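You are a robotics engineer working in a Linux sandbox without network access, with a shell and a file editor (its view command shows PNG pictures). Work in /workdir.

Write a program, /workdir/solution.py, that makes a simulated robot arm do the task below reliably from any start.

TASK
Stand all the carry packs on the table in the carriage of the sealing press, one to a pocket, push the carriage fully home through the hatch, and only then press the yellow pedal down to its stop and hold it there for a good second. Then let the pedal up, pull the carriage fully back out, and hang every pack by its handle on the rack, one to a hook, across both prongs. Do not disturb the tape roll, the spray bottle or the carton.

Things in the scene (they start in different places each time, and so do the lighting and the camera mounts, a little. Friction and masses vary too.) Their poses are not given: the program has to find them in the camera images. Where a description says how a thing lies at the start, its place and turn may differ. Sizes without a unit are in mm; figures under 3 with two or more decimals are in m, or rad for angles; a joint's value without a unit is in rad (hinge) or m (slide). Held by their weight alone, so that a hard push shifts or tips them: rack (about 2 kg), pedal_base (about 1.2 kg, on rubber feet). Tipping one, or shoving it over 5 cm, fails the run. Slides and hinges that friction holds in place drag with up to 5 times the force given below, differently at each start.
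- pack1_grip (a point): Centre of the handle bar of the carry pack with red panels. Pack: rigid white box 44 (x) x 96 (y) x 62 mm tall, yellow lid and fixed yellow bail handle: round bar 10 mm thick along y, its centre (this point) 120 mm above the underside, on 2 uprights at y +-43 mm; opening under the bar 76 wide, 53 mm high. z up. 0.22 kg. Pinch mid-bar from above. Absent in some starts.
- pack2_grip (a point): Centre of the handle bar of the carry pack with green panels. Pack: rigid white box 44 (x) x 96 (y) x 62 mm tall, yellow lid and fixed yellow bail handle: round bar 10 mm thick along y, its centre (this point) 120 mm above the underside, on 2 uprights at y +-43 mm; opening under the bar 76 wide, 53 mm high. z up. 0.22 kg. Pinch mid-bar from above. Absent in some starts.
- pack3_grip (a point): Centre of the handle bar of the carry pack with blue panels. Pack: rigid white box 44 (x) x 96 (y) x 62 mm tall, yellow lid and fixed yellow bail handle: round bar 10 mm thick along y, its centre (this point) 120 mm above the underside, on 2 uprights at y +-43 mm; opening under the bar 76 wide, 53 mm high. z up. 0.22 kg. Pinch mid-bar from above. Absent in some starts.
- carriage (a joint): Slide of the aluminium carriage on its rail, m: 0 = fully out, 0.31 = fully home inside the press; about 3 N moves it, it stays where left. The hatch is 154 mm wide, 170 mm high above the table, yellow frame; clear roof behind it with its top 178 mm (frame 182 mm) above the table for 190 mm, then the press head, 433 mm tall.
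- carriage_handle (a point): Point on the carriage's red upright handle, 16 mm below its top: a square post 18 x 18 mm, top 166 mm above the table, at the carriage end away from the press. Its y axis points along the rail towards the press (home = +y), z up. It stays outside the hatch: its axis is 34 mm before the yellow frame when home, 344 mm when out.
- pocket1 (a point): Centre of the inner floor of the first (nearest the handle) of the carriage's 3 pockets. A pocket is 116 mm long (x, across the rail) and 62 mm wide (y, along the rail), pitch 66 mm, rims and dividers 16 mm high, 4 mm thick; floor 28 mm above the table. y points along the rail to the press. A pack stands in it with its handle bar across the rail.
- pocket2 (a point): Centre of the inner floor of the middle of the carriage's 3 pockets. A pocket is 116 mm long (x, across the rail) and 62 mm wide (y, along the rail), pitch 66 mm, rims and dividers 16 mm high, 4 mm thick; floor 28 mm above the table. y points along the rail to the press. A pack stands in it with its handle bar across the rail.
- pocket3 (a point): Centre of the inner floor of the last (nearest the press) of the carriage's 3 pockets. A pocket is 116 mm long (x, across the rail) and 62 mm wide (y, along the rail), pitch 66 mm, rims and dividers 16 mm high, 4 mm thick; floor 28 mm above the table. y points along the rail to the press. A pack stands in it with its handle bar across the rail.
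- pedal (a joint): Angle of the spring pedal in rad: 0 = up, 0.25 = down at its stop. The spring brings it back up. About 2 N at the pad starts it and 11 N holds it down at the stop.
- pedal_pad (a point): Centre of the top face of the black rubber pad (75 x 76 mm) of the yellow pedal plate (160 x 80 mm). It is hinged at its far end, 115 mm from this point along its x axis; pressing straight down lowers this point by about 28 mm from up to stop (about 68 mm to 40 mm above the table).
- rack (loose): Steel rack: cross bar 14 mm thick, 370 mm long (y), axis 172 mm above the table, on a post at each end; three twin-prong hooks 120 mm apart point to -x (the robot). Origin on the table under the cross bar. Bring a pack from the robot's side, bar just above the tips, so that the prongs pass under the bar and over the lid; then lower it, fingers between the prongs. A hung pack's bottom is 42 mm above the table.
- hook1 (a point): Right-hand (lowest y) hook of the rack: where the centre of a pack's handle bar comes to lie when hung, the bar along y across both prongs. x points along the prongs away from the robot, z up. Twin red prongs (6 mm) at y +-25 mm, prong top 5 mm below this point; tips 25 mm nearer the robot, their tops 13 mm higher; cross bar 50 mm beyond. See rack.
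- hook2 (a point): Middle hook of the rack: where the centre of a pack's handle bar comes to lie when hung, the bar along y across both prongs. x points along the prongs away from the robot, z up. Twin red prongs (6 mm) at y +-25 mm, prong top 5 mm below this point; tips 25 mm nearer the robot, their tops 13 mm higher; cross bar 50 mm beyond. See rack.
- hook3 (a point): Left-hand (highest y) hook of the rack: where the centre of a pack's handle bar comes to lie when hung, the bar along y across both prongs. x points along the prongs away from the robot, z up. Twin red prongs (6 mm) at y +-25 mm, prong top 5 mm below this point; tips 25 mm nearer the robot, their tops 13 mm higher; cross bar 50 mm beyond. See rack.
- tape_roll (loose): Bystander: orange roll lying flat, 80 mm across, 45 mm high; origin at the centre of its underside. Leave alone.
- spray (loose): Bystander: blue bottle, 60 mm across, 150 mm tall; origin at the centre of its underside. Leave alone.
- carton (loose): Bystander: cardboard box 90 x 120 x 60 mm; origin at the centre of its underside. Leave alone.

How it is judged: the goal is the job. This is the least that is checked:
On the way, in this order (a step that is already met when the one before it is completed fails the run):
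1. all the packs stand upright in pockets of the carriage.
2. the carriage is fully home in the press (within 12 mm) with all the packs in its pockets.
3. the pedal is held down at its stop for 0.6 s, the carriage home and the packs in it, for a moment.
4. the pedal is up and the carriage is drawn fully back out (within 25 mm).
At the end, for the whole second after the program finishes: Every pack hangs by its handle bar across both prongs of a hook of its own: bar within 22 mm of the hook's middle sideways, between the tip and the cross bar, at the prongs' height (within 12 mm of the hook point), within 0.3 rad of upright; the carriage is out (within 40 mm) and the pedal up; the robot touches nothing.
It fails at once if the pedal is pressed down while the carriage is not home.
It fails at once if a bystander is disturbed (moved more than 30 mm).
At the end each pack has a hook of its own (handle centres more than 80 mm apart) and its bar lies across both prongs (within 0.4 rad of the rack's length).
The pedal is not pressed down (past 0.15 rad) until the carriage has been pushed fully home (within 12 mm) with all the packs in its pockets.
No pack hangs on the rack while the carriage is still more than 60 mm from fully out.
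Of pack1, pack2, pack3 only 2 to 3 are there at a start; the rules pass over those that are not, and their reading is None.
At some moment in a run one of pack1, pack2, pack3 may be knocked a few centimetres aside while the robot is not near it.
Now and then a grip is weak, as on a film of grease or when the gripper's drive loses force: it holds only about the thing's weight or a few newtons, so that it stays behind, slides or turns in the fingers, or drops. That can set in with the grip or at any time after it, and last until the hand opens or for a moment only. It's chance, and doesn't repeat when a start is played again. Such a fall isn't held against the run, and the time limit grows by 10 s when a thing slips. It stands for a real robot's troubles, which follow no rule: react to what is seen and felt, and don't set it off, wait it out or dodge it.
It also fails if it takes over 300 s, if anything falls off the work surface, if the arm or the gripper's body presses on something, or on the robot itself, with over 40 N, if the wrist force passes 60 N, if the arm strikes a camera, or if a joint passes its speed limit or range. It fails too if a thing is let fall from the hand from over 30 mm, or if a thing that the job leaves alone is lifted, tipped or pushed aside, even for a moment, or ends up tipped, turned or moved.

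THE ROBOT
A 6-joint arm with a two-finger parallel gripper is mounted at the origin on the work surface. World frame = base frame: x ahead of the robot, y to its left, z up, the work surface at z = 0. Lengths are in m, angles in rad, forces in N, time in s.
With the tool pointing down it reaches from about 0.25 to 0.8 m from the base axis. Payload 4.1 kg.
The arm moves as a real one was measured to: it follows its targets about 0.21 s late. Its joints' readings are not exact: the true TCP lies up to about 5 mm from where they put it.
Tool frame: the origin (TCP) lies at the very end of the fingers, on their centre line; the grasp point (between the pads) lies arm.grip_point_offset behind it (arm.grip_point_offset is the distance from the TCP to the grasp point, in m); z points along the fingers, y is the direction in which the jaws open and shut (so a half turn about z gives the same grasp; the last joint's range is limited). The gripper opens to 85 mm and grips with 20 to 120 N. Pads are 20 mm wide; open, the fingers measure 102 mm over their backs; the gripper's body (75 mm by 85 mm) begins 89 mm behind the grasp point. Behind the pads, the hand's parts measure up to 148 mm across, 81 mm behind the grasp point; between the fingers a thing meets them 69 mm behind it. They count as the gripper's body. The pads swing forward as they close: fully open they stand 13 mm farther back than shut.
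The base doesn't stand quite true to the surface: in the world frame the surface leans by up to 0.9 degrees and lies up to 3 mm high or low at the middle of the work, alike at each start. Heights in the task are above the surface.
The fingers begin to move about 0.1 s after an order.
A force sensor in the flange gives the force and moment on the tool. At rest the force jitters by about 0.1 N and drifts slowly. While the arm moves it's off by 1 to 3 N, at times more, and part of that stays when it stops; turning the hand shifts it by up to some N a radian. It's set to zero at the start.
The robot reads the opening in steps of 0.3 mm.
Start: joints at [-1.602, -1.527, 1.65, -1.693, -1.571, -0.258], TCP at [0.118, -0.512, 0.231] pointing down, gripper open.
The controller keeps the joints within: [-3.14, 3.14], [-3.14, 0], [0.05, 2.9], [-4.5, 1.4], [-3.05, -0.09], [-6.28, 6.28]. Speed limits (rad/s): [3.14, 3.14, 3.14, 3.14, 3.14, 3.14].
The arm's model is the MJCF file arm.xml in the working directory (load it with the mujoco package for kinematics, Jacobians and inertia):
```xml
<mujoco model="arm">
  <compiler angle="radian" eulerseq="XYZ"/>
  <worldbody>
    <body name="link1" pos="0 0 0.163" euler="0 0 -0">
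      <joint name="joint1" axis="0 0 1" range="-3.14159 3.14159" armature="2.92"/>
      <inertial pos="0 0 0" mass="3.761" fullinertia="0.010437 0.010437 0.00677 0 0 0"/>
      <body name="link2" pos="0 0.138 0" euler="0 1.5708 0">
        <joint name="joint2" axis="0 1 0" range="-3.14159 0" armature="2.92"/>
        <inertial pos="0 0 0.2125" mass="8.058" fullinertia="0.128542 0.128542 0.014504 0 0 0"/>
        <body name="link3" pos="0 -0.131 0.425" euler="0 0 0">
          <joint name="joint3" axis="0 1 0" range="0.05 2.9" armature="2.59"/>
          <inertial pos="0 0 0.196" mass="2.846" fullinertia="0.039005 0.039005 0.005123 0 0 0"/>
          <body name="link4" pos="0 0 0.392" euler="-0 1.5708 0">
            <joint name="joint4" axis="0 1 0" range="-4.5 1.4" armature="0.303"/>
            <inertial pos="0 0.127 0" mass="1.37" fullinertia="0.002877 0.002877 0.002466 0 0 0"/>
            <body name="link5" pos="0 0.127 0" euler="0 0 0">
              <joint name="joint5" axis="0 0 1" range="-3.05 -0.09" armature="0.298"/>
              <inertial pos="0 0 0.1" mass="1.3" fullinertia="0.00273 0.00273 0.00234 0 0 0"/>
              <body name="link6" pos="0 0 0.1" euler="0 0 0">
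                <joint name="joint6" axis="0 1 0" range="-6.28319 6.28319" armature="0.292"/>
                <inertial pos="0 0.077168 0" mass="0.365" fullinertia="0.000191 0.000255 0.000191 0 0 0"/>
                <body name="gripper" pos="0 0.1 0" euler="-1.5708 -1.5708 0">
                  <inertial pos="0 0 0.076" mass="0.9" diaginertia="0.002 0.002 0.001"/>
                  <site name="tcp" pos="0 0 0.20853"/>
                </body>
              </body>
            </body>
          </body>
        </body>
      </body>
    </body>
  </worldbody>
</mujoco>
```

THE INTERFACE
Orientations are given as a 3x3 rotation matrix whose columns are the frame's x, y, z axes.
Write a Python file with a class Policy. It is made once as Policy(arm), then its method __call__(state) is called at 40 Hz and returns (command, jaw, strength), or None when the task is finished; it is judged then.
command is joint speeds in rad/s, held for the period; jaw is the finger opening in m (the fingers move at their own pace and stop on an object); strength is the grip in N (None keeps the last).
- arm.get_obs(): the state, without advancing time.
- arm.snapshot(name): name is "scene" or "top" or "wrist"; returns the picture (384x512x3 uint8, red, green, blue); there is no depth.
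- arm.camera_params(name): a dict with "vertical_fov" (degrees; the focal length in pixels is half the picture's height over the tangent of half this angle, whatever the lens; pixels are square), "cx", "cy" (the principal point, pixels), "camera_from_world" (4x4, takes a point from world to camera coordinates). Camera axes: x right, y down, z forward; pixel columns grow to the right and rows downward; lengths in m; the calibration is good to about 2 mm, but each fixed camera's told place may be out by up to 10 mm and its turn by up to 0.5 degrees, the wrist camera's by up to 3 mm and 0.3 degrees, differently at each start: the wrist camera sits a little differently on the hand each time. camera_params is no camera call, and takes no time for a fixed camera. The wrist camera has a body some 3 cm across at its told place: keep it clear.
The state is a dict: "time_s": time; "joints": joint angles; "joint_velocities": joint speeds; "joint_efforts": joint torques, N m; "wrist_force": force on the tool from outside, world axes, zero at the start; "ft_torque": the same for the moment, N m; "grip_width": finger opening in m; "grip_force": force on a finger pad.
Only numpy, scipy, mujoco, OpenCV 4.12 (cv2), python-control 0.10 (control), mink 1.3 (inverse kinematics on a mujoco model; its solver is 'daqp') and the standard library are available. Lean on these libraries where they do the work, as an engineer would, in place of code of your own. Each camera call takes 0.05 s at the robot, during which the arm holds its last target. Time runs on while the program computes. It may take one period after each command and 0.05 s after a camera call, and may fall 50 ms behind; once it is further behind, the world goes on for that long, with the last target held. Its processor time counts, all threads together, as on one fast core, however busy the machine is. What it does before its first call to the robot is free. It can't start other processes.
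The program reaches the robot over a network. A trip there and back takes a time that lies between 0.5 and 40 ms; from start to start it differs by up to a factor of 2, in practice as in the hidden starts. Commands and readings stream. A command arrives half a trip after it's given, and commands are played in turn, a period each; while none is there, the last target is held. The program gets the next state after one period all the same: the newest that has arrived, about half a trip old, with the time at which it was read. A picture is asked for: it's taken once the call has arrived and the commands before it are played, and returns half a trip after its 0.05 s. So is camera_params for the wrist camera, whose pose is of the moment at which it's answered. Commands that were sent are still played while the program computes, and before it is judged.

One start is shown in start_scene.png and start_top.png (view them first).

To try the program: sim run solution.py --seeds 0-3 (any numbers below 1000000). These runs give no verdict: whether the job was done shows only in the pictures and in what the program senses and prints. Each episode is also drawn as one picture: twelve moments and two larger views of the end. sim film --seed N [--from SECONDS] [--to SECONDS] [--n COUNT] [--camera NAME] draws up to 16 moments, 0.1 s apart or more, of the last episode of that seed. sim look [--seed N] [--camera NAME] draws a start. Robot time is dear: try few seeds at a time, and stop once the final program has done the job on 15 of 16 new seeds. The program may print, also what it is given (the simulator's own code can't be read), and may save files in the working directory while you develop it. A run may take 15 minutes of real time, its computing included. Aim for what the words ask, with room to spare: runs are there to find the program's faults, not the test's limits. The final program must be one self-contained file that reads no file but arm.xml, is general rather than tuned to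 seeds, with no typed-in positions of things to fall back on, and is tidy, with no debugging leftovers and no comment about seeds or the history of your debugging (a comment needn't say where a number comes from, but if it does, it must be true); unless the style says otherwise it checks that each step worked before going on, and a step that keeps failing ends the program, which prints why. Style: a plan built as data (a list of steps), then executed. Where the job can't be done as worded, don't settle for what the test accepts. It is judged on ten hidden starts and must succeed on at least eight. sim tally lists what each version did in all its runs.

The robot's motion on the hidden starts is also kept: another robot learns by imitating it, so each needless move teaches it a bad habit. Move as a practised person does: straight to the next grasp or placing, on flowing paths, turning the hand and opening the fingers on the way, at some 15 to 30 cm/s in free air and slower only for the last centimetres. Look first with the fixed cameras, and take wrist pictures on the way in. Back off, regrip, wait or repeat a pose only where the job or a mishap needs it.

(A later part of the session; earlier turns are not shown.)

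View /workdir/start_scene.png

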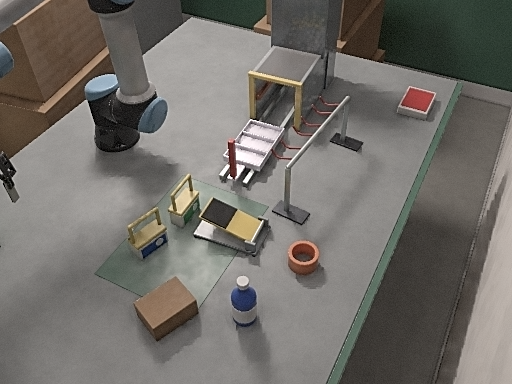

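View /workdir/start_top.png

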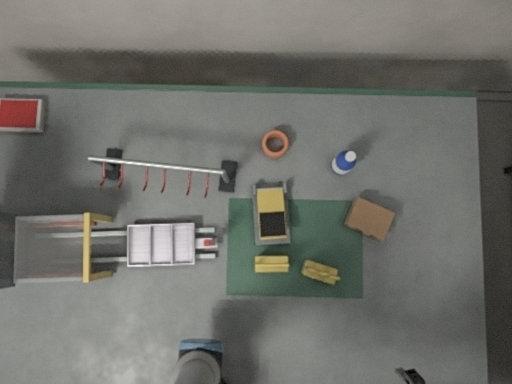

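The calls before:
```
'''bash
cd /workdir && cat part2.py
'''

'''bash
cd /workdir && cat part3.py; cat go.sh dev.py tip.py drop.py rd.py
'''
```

```text


# ---------------------------------------------------------------- paths
# A hand pose is written as six numbers: the TCP's x, y, z, the yaw of the tool's x axis (the side
# on which the wrist camera sits), and the tilt from pointing down about the world's x and y.

TURN_ARM = 0.13     # m of travel that one radian of turning counts for
METRIC = np.array([1, 1, 1, TURN_ARM, 2 * TURN_ARM, 2 * TURN_ARM])
POINT_DOWN = np.diag([1.0, -1, -1, 1])

CARRIED_SOLIDS = [SOLIDS["pack"][0], (both(0.005), both(0.048), (0.115, 0.125)),
                  *((both(0.005), y + np.array(both(0.005)), (0.063, 0.120)) for y in both(0.043))]


def tool_pose(x):
    return pose(x[:3], (x[4], x[5], 0)) @ pose(rotvec=(0, 0, x[3])) @ POINT_DOWN


def coordinates(T, near_yaw):
    axis = np.cross(UP, -T[:3, 2])
    tilt = axis * np.arctan2(np.linalg.norm(axis), -T[2, 2]) / max(np.linalg.norm(axis), 1e-9)
    level = pose(rotvec=-tilt) @ T
    yaw = np.arctan2(level[1, 0], level[0, 0])
    return np.r_[T[:3, 3], near_yaw + (yaw - near_yaw + np.pi) % (2 * np.pi) - np.pi, tilt[:2]]


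def raised(x, by):
    return x + np.r_[0, 0, by, 0, 0, 0]


def backed(x, by):
    """The hand pose x drawn back along the fingers."""
    return x - np.r_[by * tool_pose(x)[:3, 2], 0, 0, 0]


def upright_box(T, ranges):
    """The upright box around a posed box: its centre, half sizes and yaw."""
    axis = T[:2, np.argmin(abs(T[2, :3]))]
    yaw = np.arctan2(axis[1], axis[0])
    turn = pose(rotvec=(0, 0, yaw))
    corners = apply(turn.T @ T, list(itertools.product(*ranges)))
    low, high = corners.min(axis=0), corners.max(axis=0)
    return np.r_[apply(turn, (low + high) / 2), (high - low) / 2, yaw]


def hand_solids(x, opening, in_hand=None):
    """Upright boxes around the hand and a held pack, tilted as at the pose x, about the TCP at a yaw of 0."""
    T = pose(rotvec=(0, 0, -x[3])) @ tool_pose(np.r_[0, 0, 0, x[3:]])
    half = opening / 2
    solids = [upright_box(T, ranges) for ranges in (
        (both(0.011), both(half + 0.009), (-0.045, 0)),                 # fingers
        (both(0.020), both(half + 0.028), (-0.070, -0.045)),            # knuckles
        (both(0.020), both(0.064 + half / 4), (-0.125, -0.070)),        # linkage
        (both(0.040), both(0.045), (-0.300, -0.108)),                   # body
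        ((0.045, 0.087), (-0.043, 0), (-0.210, -0.168)))]               # camera
    if in_hand is not None:
        solids += [upright_box(T @ in_hand, ranges) for ranges in CARRIED_SOLIDS]
    return np.array(solids)


def clearance(poses, opening, still, in_hand=None):
    return min(gaps(x, hand_solids(x, opening, in_hand), still).min() for x in poses)


def gaps(path, moving, still):
    """For each hand pose, the gap from each box that moves with it to each still box; below 0 on overlap."""
    x, y, z, yaw = (path[..., i, None, None] for i in range(4))
    a, b = moving.T[:, :, None], still.T
    dx = x + np.cos(yaw) * a[0] - np.sin(yaw) * a[1] - b[0]
    dy = y + np.sin(yaw) * a[0] + np.cos(yaw) * a[1] - b[1]
    cos, sin = abs(np.cos(yaw + a[6] - b[6])), abs(np.sin(yaw + a[6] - b[6]))
    gap = abs(z + a[2] - b[2]) - a[5] - b[5]
    for angle, own, other in ((yaw + a[6], a, b), (b[6], b, a)):
        c, s = np.cos(angle), np.sin(angle)
        gap = np.maximum(gap, abs(c * dx + s * dy) - own[3] - cos * other[3] - sin * other[4])
        gap = np.maximum(gap, abs(c * dy - s * dx) - own[4] - sin * other[3] - cos * other[4])
    return gap.reshape(*path.shape[:-1], -1)


def arc_length(path):
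    return np.r_[0, np.cumsum(np.linalg.norm(np.diff(path, axis=0) * METRIC, axis=1))]


def resample(path, count):
    along = arc_length(path)
    return np.array([np.interp(np.linspace(0, along[-1], count), along, c) for c in np.transpose(path)]).T


def relax(path, moving, still, margin, floor):
    """Pull a path short and smooth, clear of the still boxes and above the floor, its ends staying put.

    A generator, so that the arm's commands keep flowing meanwhile; it returns the path.
    """
    count = int(np.clip(arc_length(path)[-1] / 0.014, 8, 44))
    path = resample(path, count)
    near = gaps(path, moving, still).reshape(count, len(moving), -1).min(axis=(0, 1)) < 0.09
    still = still[near] if near.any() else still[:1]
    first, second = (np.diff(np.eye(count), n, axis=0) for n in (1, 2))
    elastic = np.kron(first.T @ first + 12 * second.T @ second, np.eye(4))
    nudges = np.vstack([np.zeros(6), 1e-4 * np.eye(6)[:4] / METRIC])[:, None]
    for iteration in range(24):
        if iteration == 12:
            path = resample(path, count)
        gap = gaps(path + nudges, moving, still)
        gap = np.concatenate([gap, (path + nudges)[..., 2:3] - floor + margin], axis=-1)
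        slope = (gap[1:] - gap[0]) / 1e-4
        short = np.maximum(margin - gap[0], 0)
        weight = np.where(short > 0, 1 + 30 * np.minimum(short / margin, 1) ** 2, 0)
        H = elastic + np.diag(np.full(4 * count, 0.004))
        for k, block in enumerate(np.einsum("ikp,kp,jkp->kij", slope, weight, slope)):
            H[4 * k:4 * k + 4, 4 * k:4 * k + 4] += block
        g = np.einsum("ikp,kp->ki", slope, weight * short).ravel() - elastic @ (path * METRIC)[:, :4].ravel()
        step = np.linalg.solve(H[4:-4, 4:-4], g[4:-4]).reshape(-1, 4)
        step *= min(1, 0.012 * 0.88 ** iteration / max(abs(step).max(), 1e-9))
        path[1:-1, :4] += step / METRIC[:4]
        if iteration % 8 == 7:
            yield
    return path


def best_route(sketches, moving, still, margin, floor):
    """Relax the sketched paths in turn until one is roomy. Returns the best and its clearance."""
    best = None
    for sketch in sketches:
        path = yield from relax(np.array(sketch), moving, still, margin, floor)
        path = resample(path, 80)
        room = gaps(path, moving, still).min(axis=1)
        lack = max(min(room[0], room[-1], margin) - 0.003 - room.min(), 0)
        cost = arc_length(path)[-1] + 15 * lack + (room.min() < min(room[0] - 0.001, 0.002))
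        if best is None or cost < best[0]:
            best = cost, path, room
        if lack == 0:
            break
    return best[1:]


# ---------------------------------------------------------------- the arm

class Hand:
    """Turns a moving aim, a hand pose, into smooth joint speeds."""

    SMOOTHING = np.hanning(18)[1:-1] / np.hanning(18).sum()
    LEAD = 0.083    # s of the servo's lag that is made up for

    def __init__(self):
        self.model = mujoco.MjModel.from_xml_path("arm.xml")
        self.data = mujoco.MjData(self.model)
        self.jaw, self.strength = 0.085, GRIP

    def start(self, joints):
        self.reference, self.target = joints.copy(), joints.copy()
        self.settle(coordinates(self.forward(joints), 0))

    def forward(self, joints):
        self.data.qpos[:] = joints
        mujoco.mj_kinematics(self.model, self.data)
        T = np.eye(4)
        T[:3, :3], T[:3, 3] = self.data.site_xmat[0].reshape(3, 3), self.data.site_xpos[0]
        return T

    def solve(self, x, joints, rounds=2):
        goal, J = tool_pose(x), np.zeros((6, 6))
        for _ in range(rounds):
            error = twist_between(self.forward(joints), goal)
            mujoco.mj_comPos(self.model, self.data)
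            mujoco.mj_jacSite(self.model, self.data, J[:3], J[3:], 0)
            step = J.T @ np.linalg.solve(J @ J.T + 1e-4 * np.eye(6), error)
            joints = np.clip(joints + step / max(1, 3 * abs(step).max()),
                             self.model.jnt_range[:, 0] + 0.03, self.model.jnt_range[:, 1] - 0.03)
        return joints

    def settle(self, x):
        """Drop the motion still to come and stay at the pose x."""
        self.aim, self.smoothed, self.give = x, x, np.zeros(3)
        self.trail = deque([x] * len(self.SMOOTHING), len(self.SMOOTHING))
        self.reference = self.solve(x, self.reference)

    def command(self):
        self.trail.append(self.aim)
        self.smoothed = self.SMOOTHING @ np.array(self.trail) + np.r_[self.give, 0, 0, 0]
        joints = self.solve(self.smoothed, self.reference)
        speeds = (joints + self.LEAD * (joints - self.reference) / PERIOD - self.target) / PERIOD
        speeds /= max(1, abs(speeds).max() / 2.6)
        self.reference, self.target = joints, self.target + speeds * PERIOD
        return speeds, self.jaw, self.strength


# ---------------------------------------------------------------- the plan

GRIP = 24.0                         # N on a pack's bar
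FREE_SPEED, CARRY_SPEED = 0.28, 0.22
ALONG, ACROSS = -np.pi / 2, 0.0     # hand yaws for a bar along and across the rail
MOST_LEAN = 0.55                    # rad; a pack that leans more is stood up before it is picked
MOST_TRIES = 5

Step = namedtuple("Step", "action pack slot", defaults=(None, None))


def roomiest_swing(scene, pack):
    """The hand's path that swings a fallen pack up over its lowest edge, and its clearance."""
    T = pack.pose
    on_end = abs(T[2, 1]) > 0.7
    grip = apply(T, BAR + (0, 0.043 * np.sign(T[2, 1]), -0.008) if on_end else BAR)
    rod_axis = T[:2, 2] if on_end else T[:2, 1]
    yaw = (np.arctan2(rod_axis[1], rod_axis[0]) + 0.8 + np.pi / 2) % np.pi - np.pi / 2 - 0.8
    depth = np.clip(height(grip) - 0.006, 0.004, 0.019)
    start = tool_pose(np.r_[-depth * UP, yaw, 0, 0])
    base = apply(T, PACK[-1].points[::2])
    edge = base[np.argsort(base[:, 2])[:2]].mean(axis=0)
    axis = np.cross(T[:3, 2], UP) / np.sin(lean(T))
    options = []
    for tilt in (0.45, 0.2, 0.0):
        path = [coordinates(pose(edge + apply(pose(rotvec=share * lean(T) * axis), grip - edge) + 0.004 * share * UP,
                                 tilt * share * axis) @ start, yaw) for share in np.linspace(0, 1, 12)]
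        room = clearance([raised(path[0], 0.1), raised(path[0], 0.05), *path], 0.034, scene.solids(pack))
        options.append((min(room, 0.01), path))
    return max(options, key=lambda option: option[0])


def make_plan(scene, held):
    """The steps that lead from the present state of the scene to the end of the job."""
    for pack in scene.packs:
        if lean(pack.pose) > MOST_LEAN and held in (None, pack):
            roomy = held is None and roomiest_swing(scene, pack)[0] > 0.004
            return [Step("stand" if roomy else "shift", pack), Step("replan")]

    kind = "hook" if scene.sealed else "pocket"
    seats = [scene.seated(pack, kind) if pack is not held else None for pack in scene.packs]
    todo = [pack for pack, seat in zip(scene.packs, seats) if seat is None]
    free = [index for index in range(3) if index not in seats]
    along = {pack: apply(inverse(scene.press.pose), pack.pose[:3, 3])[1] for pack in todo}
    plan = []

    def transfer(packs, slots, action):
        for pack, slot in sorted(zip(packs, slots), key=lambda pair: pair[0] is not held):
            if pack is not held:
                plan.append(Step("pick", pack))
            plan.append(Step(action, pack, slot))

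    if not scene.sealed:
        # The nearest pack goes first, to the farthest pocket, so that none stands in another's way.
        packs, pockets = sorted(todo, key=along.get, reverse=True), free[:len(todo)][::-1]
        if todo and scene.slide > 0.06:
            plan.append(Step("pull"))
        transfer(packs, pockets, "load")
        if todo or scene.slide != STROKE:
            plan.append(Step("push"))
        plan += [Step("seal"), Step("pull")]
        seats = {**dict(zip(scene.packs, seats)), **dict(zip(packs, pockets))}
        along = {pack: POCKETS[seat][1, 3] for pack, seat in seats.items()}
        todo, free, held = scene.packs, range(3), None
    elif scene.slide != 0:
        plan.append(Step("pull"))

    # The packs keep their order on the rack, and go first from the end that has the room to turn.
    packs = sorted(todo, key=along.get)
    hooks = apply(inverse(scene.press.pose) @ scene.rack.pose, [hook[:3, 3] for hook in HOOKS])
    cramped = np.maximum(0.19 - hooks[:, 0], 0) * (hooks[:, 1] > HATCH - 0.07)
    slots = min(itertools.combinations(free, len(packs)),
                key=lambda c: sum(abs(hooks[i, 1] - along[p]) + 10 * cramped[i] for p, i in zip(packs, c)))
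    order = -1 if sum(hooks[i, 1] - along[p] for p, i in zip(packs, slots)) > 0 else 1
    transfer(packs[::order], slots[::order], "hang")
    return plan + [Step("finish")]
```

```text
# ---------------------------------------------------------------- carrying it out

def unwatched():
    pass


class Policy:
    """Each step, and each of its parts, is a generator that yields once a control period."""

    def __init__(self, arm):
        cv2.setNumThreads(1)
        self.arm, self.hand = arm, Hand()
        self.job = self.run()
        self.forces = deque(maxlen=20)
        self.track = deque(maxlen=120)
        self.held = None            # the pack in the fingers
        self.in_hand = None         # its pose in the tool frame
        self.lost = []              # packs that have to be looked for
        self.confirmed = []         # hung packs that the side camera missed and the wrist camera checked
        self.touched_at = -np.inf   # when the fingers last took or left something
        self.mount_checked = False

    def __call__(self, state):
        self.state = state
        self.forces.append(state["wrist_force"])
        try:
            next(self.job)
        except StopIteration:
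            return None
        self.track.append(self.here())
        return self.hand.command()

    def run(self):
        self.hand.start(self.state["joints"])
        self.lens = self.arm.camera_params("wrist")
        self.mount = inverse(self.tool()) @ inverse(self.lens["camera_from_world"])
        try:
            self.scene = Scene(self.fixed_view("top"), self.fixed_view("scene"))
            yield from self.execute(make_plan(self.scene, None))
            print(f"Done: {len(self.scene.packs)} packs sealed and hung.")
        except Mishap as why:
            print(f"Stopped: {why}.")

    def execute(self, plan):
        failures = Counter()
        while plan:
            step = plan.pop(0)
            if step.action == "replan":
                plan = make_plan(self.scene, self.held)
                continue
            try:
                yield from getattr(self, step.action)(step)
            except Mishap as why:
                print(f"{self.state['time_s']:.1f} s: {step.action}: {why}.")
                failures[step.action, step.pack] += 1
                if failures[step.action, step.pack] >= MOST_TRIES:
                    raise Mishap(f"{step.action} failed {MOST_TRIES} times, at last because {why}") from why
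                plan = [Step("back_off"), Step("find"), Step("replan")]

    # ------------------------------------------------------------ senses

    def tool(self):
        return self.hand.forward(self.state["joints"])

    def here(self):
        return coordinates(self.tool(), self.hand.aim[3])

    def jolt(self):
        """The change in the wrist force over the last third of a second."""
        return self.forces[-1] - np.median(list(self.forces)[:12], axis=0)

    def fixed_view(self, name, camera=None):
        params = self.arm.camera_params(name)
        image = self.arm.snapshot(name)
        self.state = self.arm.get_obs()
        if camera is None:
            return View(image, params, inverse(params["camera_from_world"]), FIXED_CAMERA)
        return View(image, params, camera)

    def wrist_view(self):
        """A wrist picture, posed as the arm was when it was taken, with the hand's own parts blanked."""
        before = self.state
        image = self.arm.snapshot("wrist")
        self.state = self.arm.get_obs()
        joints = CubicHermiteSpline(*([before[key], self.state[key]]
                                      for key in ("time_s", "joints", "joint_velocities")))
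        tool = self.hand.forward(joints(self.state["time_s"] - 0.05))
        view = View(image, self.lens, tool @ self.mount)
        half = self.state["grip_width"] / 2
        tip = 0.003 - 0.013 * (half / 0.0425) ** 2
        for side in (-1, 1):
            for part in (box(None, both(0.013), side * (half + np.array([-0.002, 0.011])), (-0.07, tip)),
                         box(None, both(0.014), side * (half + np.array([0, 0.020])), (-0.07, tip - 0.046))):
                fill(view.blind, view.hull(part, tool)[1])
        view.blind[int(272 + 600 * half):] = 1
        return view

    def sight_pack(self, view, pack, least=0.72):
        """Find a pack in a wrist picture, at or near where it was. Returns whether it was found."""
        others = self.scene.others(pack)
        first = STANDING if at_rest(pack.pose) else LOOSE
        for radius, turns, freedom in ((0.022, [0], first), (0.08, 0.16 * np.arange(-5, 6), first)):
            T, agreement = locate(view, PACK, pack.pose, others, radius, turns, freedom)
            if agreement > least and view.visible(Body(PACK, T), others) > 0.25:
                pack.pose = self.scene.snap(T)
                return True
        return False

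    def sight_others(self, view, pack):
        """Bring the other packs that a picture shows up to date. Returns those that are missing from it."""
        shown = [other for other in self.scene.packs if other is not pack
                 and view.visible(other, self.scene.others(other)) > 0.4]
        return [other for other in shown if not self.sight_pack(view, other, 0.6)]

    def sight_fixture(self, view, body):
        """Refine the pose of the press, rack or pedal. Returns whether the picture showed enough of it."""
        T, agreement = refine(view, body.shape, body.pose, self.scene.others(body))
        if agreement < 0.45:
            return False
        if body is self.scene.press and not self.scene.anchored:
            self.scene.anchor(apply(T, POCKETS[1][:3, 3]) - apply(body.pose, POCKETS[1][:3, 3]))
        body.pose = T
        return True

    def fit_held(self, view, freedom):
        """How the held pack's bar is seen to be shifted and turned from in_hand, in the pack's axes."""
        local = copy.copy(view)
        local.pose = local.prior = inverse(self.in_hand @ pose(BAR)) @ self.mount
        body = Body([part._replace(points=part.points - BAR) for part in PACK], np.eye(4), np.array(freedom))
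        adjust([body], [local], reaches=(16, 10, 6, 4, 3, 2))
        return twist_between(np.eye(4), body.pose) if local.agreement(body) > 0.6 else None

    def sight_grasp(self, view):
        """Note how a pack sits that has just been pinched. The first one checks the camera's mount, too."""
        twist = self.fit_held(view, [0.01, 0.01, 0.01, 1e-6, 1e-6, 1e-6])
        self.depth_bias = 0.0 if twist is None else twist[2]
        if twist is not None and not self.mount_checked and abs(twist[0]) < 0.005:
            self.mount_checked = True
            self.mount = pose(-twist[0] * self.in_hand[:3, 0]) @ self.mount

    def sight_held(self, view):
        """Allow for the held pack's having slid or swung in the fingers."""
        twist = self.fit_held(view, [1e-6, 0.004, 0.01, 0.04, 0.2, 1e-6])
        if twist is not None:
            sag = twist[2] - self.depth_bias
            twist[2] = sag if sag < -0.007 else 0.0
            twist[3:] *= abs(twist[3:]) > 0.04
            self.in_hand = self.in_hand @ pose(BAR) @ twisted(np.eye(4), twist) @ pose(-BAR)
        self.held.pose = view.pose @ inverse(self.mount) @ self.in_hand

    def sight_handle(self, view):
        """Measure the carriage's place on its rail. Returns the handle's offset from the rail's line."""
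        scene = self.scene
        T, agreement = locate(view, POST, scene.carriage(), scene.packs, 0.04, freedom=np.r_[STANDING[:5], 1e-6])
        if agreement < 0.35:
            raise Mishap("the carriage's handle cannot be made out")
        beside, slide, _ = apply(inverse(scene.press.pose), T[:3, 3])
        scene.move_carriage(slide)
        return beside * scene.press.pose[:3, 0]

    # ------------------------------------------------------------ moving

    def watch_grip(self):
        if self.held and (self.state["grip_width"] < 0.004 or self.state["grip_force"] < 0.05):
            self.hand.settle(raised(self.here(), 0.003))
            self.held.pose = self.tool() @ self.in_hand
            self.lose([self.held], "the pack slipped from the fingers")

    def watch(self):
        self.watch_grip()
        if np.linalg.norm(self.jolt()) > (9 if self.state["time_s"] > self.touched_at + 0.8 else 35):
            self.hand.settle(self.here())
            raise Mishap("the hand met something")

    def lose(self, packs, why):
        self.held = None
        self.lost += [pack for pack in packs if pack not in self.lost]
        raise Mishap(why)

    def give_way(self, force, except_along):
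        """Yield to a force, but not along one axis."""
        across = force - (force @ except_along) * except_along
        self.hand.give += 0.00018 * PERIOD * (across - np.clip(across, -3, 3))

    def follow(self, path, speed, watch=None):
        """Lead the aim along a path, at one speed or at a speed for each of its poses."""
        path = np.array([self.hand.aim, *path])
        times = np.r_[0, np.cumsum(np.diff(arc_length(path)) / speed)]
        for t in np.linspace(0, times[-1], max(round(times[-1] / PERIOD), 1) + 1)[1:]:
            self.hand.aim = np.array([np.interp(t, times, column) for column in path.T])
            yield
            (watch or self.watch)()

    def wait(self, seconds, until=lambda: False, watch=None):
        for _ in range(round(seconds / PERIOD)):
            if until():
                return
            yield
            (watch or self.watch)()

    def arrive(self, within, watch=None):
        yield from self.wait(1.0, lambda: np.linalg.norm((self.here() - self.hand.aim) * METRIC) < within, watch)

    def feel(self, path, speeds, direction, force, watch):
        """Follow a path until something resists along direction. Returns whether it did."""
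        for _ in itertools.chain(self.follow(path, speeds, watch), self.wait(0.4, watch=watch)):
            if -self.jolt() @ direction > force:
                self.hand.settle(self.here())
                return True
            yield
        return False

    def travel(self, goal):
        """Arc over to a pose above the next target. The arm trails the aim, so it is still on its way in."""
        start = self.hand.aim
        above = backed(goal, min(0.035, 0.3 * np.linalg.norm(goal[:2] - start[:2])))
        sketches = [[start, raised(start, z - start[2]), raised(above, z - above[2]), above]
                    for z in (max(start[2], above[2]), 0.27)]
        path, _ = yield from best_route(sketches, hand_solids(goal, self.hand.jaw), self.scene.solids(),
                                        0.025, min(start[2], goal[2]))
        yield from self.follow([*path, goal], np.r_[np.full(len(path), FREE_SPEED), 0.13])

    def descend(self, grasp, distance, pace=1.0):
        yield from self.follow([backed(grasp, distance), backed(grasp, 0.010), grasp],
                               pace * np.array([0.15, 0.13, 0.08]))
        yield from self.arrive(0.012 * pace)

    def close(self, strength, watch=unwatched):
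        """Shut the fingers until they stop. Returns the opening."""
        self.hand.jaw, self.hand.strength = 0.0, strength
        widths = deque(maxlen=3)
        for tick in range(60):
            yield
            watch()
            widths.append(self.state["grip_width"])
            if tick > 8 and np.ptp(widths) < 0.0007:
                break
        return widths[-1]

    def let_go(self, opening, rise, watch=None):
        """Open the fingers and draw them off what they held."""
        width = min(self.state["grip_width"] + 0.005, opening - 0.002)
        self.hand.jaw, self.held = opening, None
        yield from self.wait(0.6, lambda: self.state["grip_width"] > width, unwatched)
        self.touched_at = self.state["time_s"]
        yield from self.follow([backed(self.hand.aim, rise)], 0.18, watch)

    # ------------------------------------------------------------ packs

    def pinch_pose(self, pack, near_yaw):
        """The hand pose that pinches a pack's bar: in the middle and in line with the pack if there is room."""
        still, options = self.scene.solids(pack), []
        for roll, along in itertools.product((0, 0.15, -0.15, 0.3, -0.3), (0, 0.015, -0.015)):
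            grip = pack.pose @ pose(BAR + (0, along, 0), (0, roll, 0)) @ pose((0, 0, -self.arm.grip_point_offset))
            x = min((coordinates(grip @ pose(rotvec=(0, 0, turn)) @ POINT_DOWN, near_yaw) for turn in both(np.pi / 2)),
                    key=lambda x: abs(x[3] - near_yaw))
            room = clearance([x, backed(x, 0.025), backed(x, 0.05)], self.hand.jaw, still)
            if room > 0.003:
                return x
            options.append((room, x))
        room, x = max(options, key=lambda option: option[0])
        if room < -0.004:
            raise Mishap("there is no room for the hand at the pack's handle")
        return x

    def hold_pose(self, seat, near_yaw):
        """The hand pose that puts the held pack at seat, either way round."""
        options = [coordinates(seat @ pose(rotvec=(0, 0, turn)) @ inverse(self.in_hand), near_yaw)
                   for turn in (0, np.pi)]
        return min(options, key=lambda x: abs(x[3] - near_yaw))

    def pick(self, step):
        pack, scene = step.pack, self.scene
        in_the_open = apply(inverse(scene.carriage()), pack.pose[:3, 3])[1] < -0.06
        self.hand.jaw = 0.052 if in_the_open else 0.036
        grasp = self.pinch_pose(pack, -1.2 if in_the_open else -0.6)
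        for _ in range(3):
            expected = grasp
            yield from self.travel(backed(expected, 0.050))
            view = self.wrist_view()
            if not self.sight_pack(view, pack):
                yield from self.arrive(0.005)
                view = self.wrist_view()
                if not self.sight_pack(view, pack):
                    self.lose([pack], "the pack is not where it was")
            grasp = self.pinch_pose(pack, expected[3])
            if np.linalg.norm((grasp - expected) * METRIC) < 0.025:
                break
        yield from self.descend(grasp, 0.036, 1.0 if at_rest(pack.pose) else 0.4)
        self.hand.jaw, self.hand.strength = 0.0, GRIP
        yield
        self.sight_others(view, pack)
        width = yield from self.close(GRIP)
        if not 0.005 < width < 0.012:
            self.lose([pack], f"the fingers closed to {1000 * width:.0f} mm, not on the bar")
        self.held, self.in_hand = pack, inverse(tool_pose(grasp)) @ pack.pose
        self.sight_grasp(self.wrist_view())
        self.touched_at = self.state["time_s"]

    def carry(self, goal, entry):
        """Plan a low path for the held pack to a pose above its seat, coming by way of entry."""
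        still, opening = self.scene.solids(self.held), self.state["grip_width"]
        lowest = np.min(height(apply(self.tool() @ self.in_hand, PACK[-1].points)))
        for rise in (max(0.055 - lowest, 0.015), 0.03, 0.012):
            start = raised(self.hand.aim, rise)
            overhead = still[still[:, 2] - still[:, 5] > 0.1]
            if clearance([raised(self.hand.aim, z) for z in np.linspace(0, rise, 6)[1:]],
< truncated lines 308-392 >
...ere())
                raise Mishap("the carriage is stuck")

        width = yield from self.close(20, ease)
        if not 0.012 < width < 0.021:
            raise Mishap(f"the fingers closed to {1000 * width:.0f} mm, not on the handle")
        yield from self.wait(0.5, lambda: np.linalg.norm(self.forces[-1] - rest) < 18, ease)
        hand.strength = 40
        stop = grasp + np.r_[(end - begun) * rail, 0, 0, 0]
        path = [stop - np.r_[d * direction, 0, 0, 0] for d in np.minimum([0.030, 0.005, -0.010], abs(end - begun))]
        yield from self.follow(path[:1], 0.19, watch_handle)
        stopped = yield from self.feel(path[1:], [0.08, 0.015], direction, 7, watch_handle)
        yield from self.let_go(0.044, 0.058)
        self.sight_handle(self.wrist_view())
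        if abs(scene.slide - end) > (0.010 if stopped else 0.003):
            raise Mishap("the carriage is not at its end stop")
        scene.stop_carriage(end)

    def push(self, step):
        yield from self.slide_to(STROKE)

    def pull(self, step):
        yield from self.slide_to(0.0)

    def seal(self, step):
        """Press the pedal to its stop, hold it there and let it up."""
        scene, hand = self.scene, self.hand

        def over(point, gap):
            return np.r_[apply(scene.pedal.pose, point) + gap * UP, ALONG, 0, 0]

        hand.jaw = 0.0
        yield from self.travel(over(PAD_UP, 0.040))
        if not self.sight_fixture(self.wrist_view(), scene.pedal):
            raise Mishap("the pedal cannot be made out")
        rest = np.median(self.forces, axis=0)

        def ease():
            self.give_way(self.forces[-1] - rest, UP)

        def pressing():
            return (self.forces[-1] - rest)[2]

        for _ in self.follow([over(PAD_UP, 0.006), over(PAD_DOWN, 0.002), over(PAD_DOWN, -0.010)],
                             [0.12, 0.06, 0.010], ease):
            if pressing() > 16:
                break
            yield
        hand.settle(hand.smoothed)
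        down_for = 0.0
        for _ in self.wait(4, lambda: down_for > 1.25, ease):
            hand.give += 0.0002 * PERIOD * (pressing() - 20) * UP
            down = abs(self.here()[2] - over(PAD_DOWN, 0)[2]) < 0.006 and pressing() > 15
            down_for = down_for + PERIOD if down else 0.0
            yield
        hand.settle(hand.smoothed)
        yield from self.follow([over(PAD_UP, 0.0), over(PAD_UP, 0.085)], [0.10, 0.18], unwatched)
        self.touched_at = self.state["time_s"]
        if down_for <= 1.25:
            raise Mishap("the pedal did not stay down at its stop")
        if not self.sight_fixture(self.wrist_view(), scene.pedal):
            raise Mishap("the pedal did not come up")
        scene.sealed = True

    def finish(self, step):
        """Draw the hand clear and see from the side that every pack still hangs."""
        scene = self.scene
        yield from self.follow([raised(self.hand.aim, 0.04)], 0.18)
        yield from self.arrive(0.004)
        view = self.fixed_view("scene", scene.cameras["scene"])
        doubtful = [pack for pack in scene.packs if pack not in self.confirmed
                    and view.search(PACK, pack.pose, [0], 0.015, scene.others(pack))[0] < 0.2]
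        if doubtful:
            self.confirmed += doubtful
            self.lose(doubtful, "a pack cannot be seen on its hook")

    # ------------------------------------------------------------ after a mishap

    def back_off(self, step):
        """With a pack, go back a little the way it came; without, open the fingers and lift them clear."""
        self.hand.settle(self.hand.smoothed)
        self.touched_at = self.state["time_s"]
        if self.held:
            way = np.array(self.track)[::-1]
            yield from self.follow(way[arc_length(way) < 0.03], 0.08, self.watch_grip)
            yield from self.arrive(0.003, self.watch_grip)
            if lean(self.tool() @ self.in_hand) < MOST_LEAN:
                self.sight_held(self.wrist_view())
        else:
            yield from self.let_go(max(self.hand.jaw, self.state["grip_width"] + 0.012, 0.034), 0.045, unwatched)

    def find(self, step):
        """Look for the packs that are not where they should be, from higher up if need be."""
        scene = self.scene
        while self.lost:
            pack = self.lost[0]
            yield from self.arrive(0.008)
            view = self.wrist_view()
            found = scene.rediscover(pack, view)
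            for attempt in range(4):
                if found:
                    break
                if attempt:
                    scene.guess_place(pack, [self.fixed_view(*camera) for camera in scene.cameras.items()])
                lookout = np.r_[apply(pack.pose, BAR / 2)[:2], 0.28, (ALONG + ACROSS) / 2, 0, 0]
                lookout[3] = np.clip(self.hand.aim[3], ALONG, ACROSS) if attempt < 2 else (ALONG, ACROSS)[attempt - 2]
                lookout[:3] -= 0.03 * tool_pose(lookout)[:3, 0]
                self.hand.jaw = 0.085
                yield from self.travel(lookout)
                yield from self.arrive(0.003)
                view = self.wrist_view()
                found = scene.rediscover(pack, view, self.fixed_view("scene", scene.cameras["scene"]))
            if not found:
                raise Mishap("a pack cannot be found")
            self.lost.pop(0)
            if not self.lost and step.pack is None:
                step = Step("find", pack)
                self.lost += self.sight_others(view, pack)

    def stand(self, step):
        """Pinch a fallen pack's handle lightly, so that it can turn, and swing the pack upright."""
        pack, hand = step.pack, self.hand
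        path = roomiest_swing(self.scene, pack)[1]
        hand.jaw = 0.034
        yield from self.travel(backed(path[0], 0.08))
        yield from self.descend(path[0], 0.05, 0.35)
        yield from self.arrive(0.002)
        self.lost.append(pack)
        hand.jaw, hand.strength = 0.0092, 20
        yield from self.wait(0.5, watch=unwatched)
        self.touched_at = self.state["time_s"]
        yield from self.follow(path, 0.10)
        yield from self.arrive(0.003)
        pack.pose = levelled(self.tool() @ pose(rotvec=(0, 0, np.pi / 2)) @ pose(-BAR), 0)
        yield from self.let_go(0.050, 0.06)
        yield from self.find(step)
        if lean(pack.pose) > MOST_LEAN:
            raise Mishap("the pack fell over again")

    def shift(self, step):
        """Take a fallen pack by its box and lay it down on open ground."""
        pack, scene, hand = step.pack, self.scene, self.hand
        if not self.held:
            T = pack.pose
            top = np.argmax(abs(T[2, :2]))
            down, jaws = -np.sign(T[2, top]) * T[:3, top], T[:3, 0 if top else 2]
            tcp = apply(T, (0, 0, 0.031)) - down * ((0.022, 0.048)[top] - 0.020)
            grasps = [coordinates(np.r_[np.c_[np.cross(y, down), y, down, tcp], [[0, 0, 0, 1]]], -0.8)
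                      for y in (jaws, -jaws)]
            grasp = min(grasps, key=lambda x: abs(x[3] + 0.8))
            hand.jaw = 0.068 if top else 0.083
            if clearance([backed(grasp, d) for d in (0.006, 0.04, 0.08)], hand.jaw, scene.solids(pack)) < -0.004:
                raise Mishap("there is no room for the hand at the fallen pack")
            yield from self.travel(backed(grasp, 0.08))
            yield from self.descend(grasp, 0.05, 0.35)
            if (yield from self.close(30)) < 0.035:
                self.lose([pack], "the fingers missed the fallen pack")
            self.held, self.in_hand = pack, inverse(tool_pose(grasp)) @ T
            self.touched_at = self.state["time_s"]
        goal = np.r_[scene.open_ground(pack), 0, ACROSS if abs(self.in_hand[1, 2]) > 0.7 else ALONG, 0, 0]
        goal[2] = 0.055 - height(apply(tool_pose(goal) @ self.in_hand, PACK[-1].points)).min()
        yield from self.follow(*(yield from self.carry(goal, goal)))
        yield from self.feel([raised(goal, -0.045), raised(goal, -0.070)], [0.05, 0.018], -UP, 3.5, self.watch_grip)
        pack.pose = self.tool() @ self.in_hand
        self.lost.append(pack)
        yield from self.let_go(0.085, 0.10)
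        yield from self.find(step)
cat part1.py part2.py part3.py > solution.py; sim run ${2:-dev.py} --seeds $1 > out; grep -v -E "printed|drawn" out | sed 's/(forces smoothed.*limit)//'
import sys,os,pickle
sys.path.insert(0,'/workdir')
import numpy as np, solution as S
np.set_printoptions(precision=4,suppress=True,linewidth=200)
LOC=[]
def loc(ol,view,shape,guess,*a,**k):
    T,ag=ol(view,shape,guess,*a,**k)
    name='pack' if shape is S.PACK else 'rack' if shape is S.RACK else 'post' if shape is S.POST else 'pedal' if shape is S.PEDAL else 'press'
    LOC.append((len(PICS)-1,name,shape,guess,T,ag))
    NOTES.append(f"   pic{len(PICS)-1} {name} ag={ag:.2f} d={(S.twist_between(guess,T)*1e3).round(1)}")
    return T,ag
import functools
S.locate=functools.partial(loc,S.locate);S.refine=functools.partial(loc,S.refine)
PICS=[];NOTES=[]
ob=S.best_route
def br(*a):
    p,r=yield from ob(*a);NOTES.append(f"   route len={S.arc_length(p)[-1]:.2f} room={r.min()*1e3:.0f} ends={r[0]*1e3:.0f},{r[-1]*1e3:.0f} zmax={p[:,2].max():.3f}");return p,r
S.best_route=br
S.print=lambda m:(print(m),NOTES.append(m))
class Policy(S.Policy):
    def __init__(s,arm):
        super().__init__(arm);s.log=[];s.id=str(os.getpid());s.saved=0;s.n=0
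        for n in('pick','load','hang','push','pull','seal','finish','back_off','find','stand','shift'):
            def w(step,f=getattr(s,n),n=n):
                NOTES.append(f"{s.state['time_s']:.1f} {n} {s.scene.packs.index(step.pack) if step.pack else ''} {step.slot}")
                return f(step)
            setattr(s,n,w)
        s.f=open(f'/workdir/data/r_{s.id}.pkl','wb');print('id',s.id)
    def keep(s,v):
        PICS.append(1);pickle.dump(('pic',dict(t=s.state['time_s'],im=s.raw,pose=v.pose,blind=np.packbits(v.blind),focal=v.focal,centre=v.centre,tool=getattr(v,'tool',None))),s.f);return v
    def wrist_view(s):return s.keep(super().wrist_view())
    def fixed_view(s,*a):return s.keep(super().fixed_view(*a))
    def fit_held(s,v,f):
        r=super().fit_held(v,f);T=v.pose@S.inverse(s.mount)@s.in_hand
        if r is not None:T=T@S.pose(S.BAR)@S.twisted(np.eye(4),r)@S.pose(-S.BAR)
        LOC.append((len(PICS)-1,'held',S.PACK,T,T,0))
        NOTES.append(f"   pic{len(PICS)-1} held d={None if r is None else (r*1e3).round(1)}");return r
    def feel(s,path,*a):
        r=yield from super().feel(path,*a);NOTES.append(f"   {s.state['time_s']:.2f} feel {r} to-end={((s.here()-path[-1])[:3]*1e3).round(1)}");return r
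    def __call__(s,st):
        if not hasattr(s,'raw'):
            s.raw=None;arm=s.arm;me=s
            class A:
                def __getattr__(_,k):return getattr(arm,k)
                def snapshot(_,n):me.raw=arm.snapshot(n);return me.raw
            s.arm=A()
        r=super().__call__(st)
        pickle.dump(('tick',(st,s.hand.aim,s.hand.jaw)),s.f)
        for l in LOC:pickle.dump(('loc',(*l[:2],[tuple(p) for p in l[2]],*l[3:])),s.f)
        for n in NOTES:pickle.dump(('note',n),s.f)
        LOC.clear();NOTES.clear();s.f.flush()
        return r
of=S.Scene.rediscover
def red(s,pack,*a):
    r=of(s,pack,*a)
    from dbg import show
    NOTES.append(f"   REDISCOVER {r} lean={S.lean(pack.pose):.2f} {pack.pose[:3,3].round(3)} u={pack.pose[:3,2].round(2)}");LOC.append((len(PICS)-1-(len(a)>1),'found',S.PACK,pack.pose,pack.pose,0));return r
S.Scene.rediscover=red
import sys,os;sys.path.insert(0,'/workdir')
import dev,numpy as np,solution as S
class Policy(dev.Policy):
    """Lays the first pack on its side, then stops once it is loaded."""
    n=0;done=False
    def place(s,*a):
        if s.done:
            yield from super().place(*a);raise SystemExit
        s.done=True;pack=s.held;rng=np.random.default_rng()
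        x=s.hand.aim.copy();yield from s.follow([S.raised(x,.06)],.15)
        y=np.r_[.29,-.1,x[2]+.06,rng.uniform(-2,0),0,0]
        yield from s.follow([y],.2)
        z=y.copy();z[4:]=S.tool_pose(y)[:2,0]*rng.choice([-.8,.8]);z[2]=.105
        yield from s.follow([z],.15,S.unwatched);yield from s.arrive(.003,S.unwatched)
        pack.pose=s.tool()@s.in_hand
        yield from s.let_go(.06,.05)
        s.lose([pack],'tipped')
    def __call__(s,st):
        try:return super().__call__(st)
        except SystemExit:print('loaded');return None
import sys,os;sys.path.insert(0,'/workdir')
import dev,numpy as np,solution as S
from dbg import show
class Policy(dev.Policy):
    """Lets packs slide out of the fingers at random moments."""
    rng=np.random.default_rng();due=None;was=None;left=int(os.environ.get('N',4))
    def __call__(s,st):
        r=super().__call__(st)
        if r is None:return r
        t=st['time_s']
        if s.held is not s.was:
            s.was=s.held;s.due=None
            if s.held and s.left and s.rng.random()<.7:
                far=np.linalg.norm(s.scene.seat('hook' if s.scene.sealed else 'pocket',1)[:2,3]-s.held.pose[:2,3])
                s.due=t+.9+far/.2*s.rng.uniform(.0 if s.scene.sealed else .5,1.1)+s.rng.uniform(0,.5)
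        if s.due and s.due<t<s.due+.25:
            if t<s.due+.025:s.left-=1;dev.NOTES.append(f'{t:.1f} DROP')
            return r[0],.0115,r[2]
        return r
import pickle,sys,numpy as np,cv2,collections
import solution as S
from dbg import *
np.set_printoptions(precision=4,suppress=True,linewidth=200)
def load(i):
    R=collections.defaultdict(list)
    with open(f'data/r_{i}.pkl','rb') as f:
        while 1:
            try:k,v=pickle.load(f)
            except Exception:break
            R[k].append(v)
    return R
def view(p):
    v=S.View(p['im'],dict(vertical_fov=50,cx=0,cy=0),p['pose']);v.focal=p['focal'];v.centre=p['centre'];v.blind=np.unpackbits(p['blind']).reshape(384,512);v.tool=p['tool'];return v
def pics(R,idx,z=1,n=4):
    ims=[]
    for i in idx:
        im=draw(view(R['pic'][i]),[S.Body([S.Part(*p) for p in l[2]],l[4]) for l in R['loc'] if l[0]==i and (l[1]=='found' or not any(m[0]==i and m[1]=='found' for m in R['loc']))],2)
        im=cv2.resize(im,None,fx=z/2,fy=z/2,interpolation=cv2.INTER_AREA)
        cv2.putText(im,f"{i} {R['pic'][i]['t']:.1f}",(5,20),0,.6,(0,255,255),2);ims.append(im)
    cv2.imwrite('m.png',grid(ims,n))
def trace(R,a,b,k=1):
    h=S.Hand()
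    for st,aim,jaw in [t for t in R['tick'] if a<=t[0]['time_s']<=b][::k]:
        print(f"{st['time_s']:.3f}",(h.forward(st['joints'])[:3,3]*1e3).round(1),(aim[:3]*1e3).round(1),st['wrist_force'].round(1),st['ft_torque'].round(2),round(st['grip_width']*1e3,1),round(st['grip_force'],1))
if __name__=='__main__':
    R=load(sys.argv[1])
    if len(sys.argv)==2:print('\n'.join(R['note']))
    elif sys.argv[2]=='p':
        idx=eval(sys.argv[3]) if len(sys.argv)>3 else range(2,len(R['pic']));pics(R,idx,*((1,4) if len(idx)>6 else (1.5,2)))
    else:trace(R,float(sys.argv[2]),float(sys.argv[3]),int(sys.argv[4]) if len(sys.argv)>4 else 1)
```

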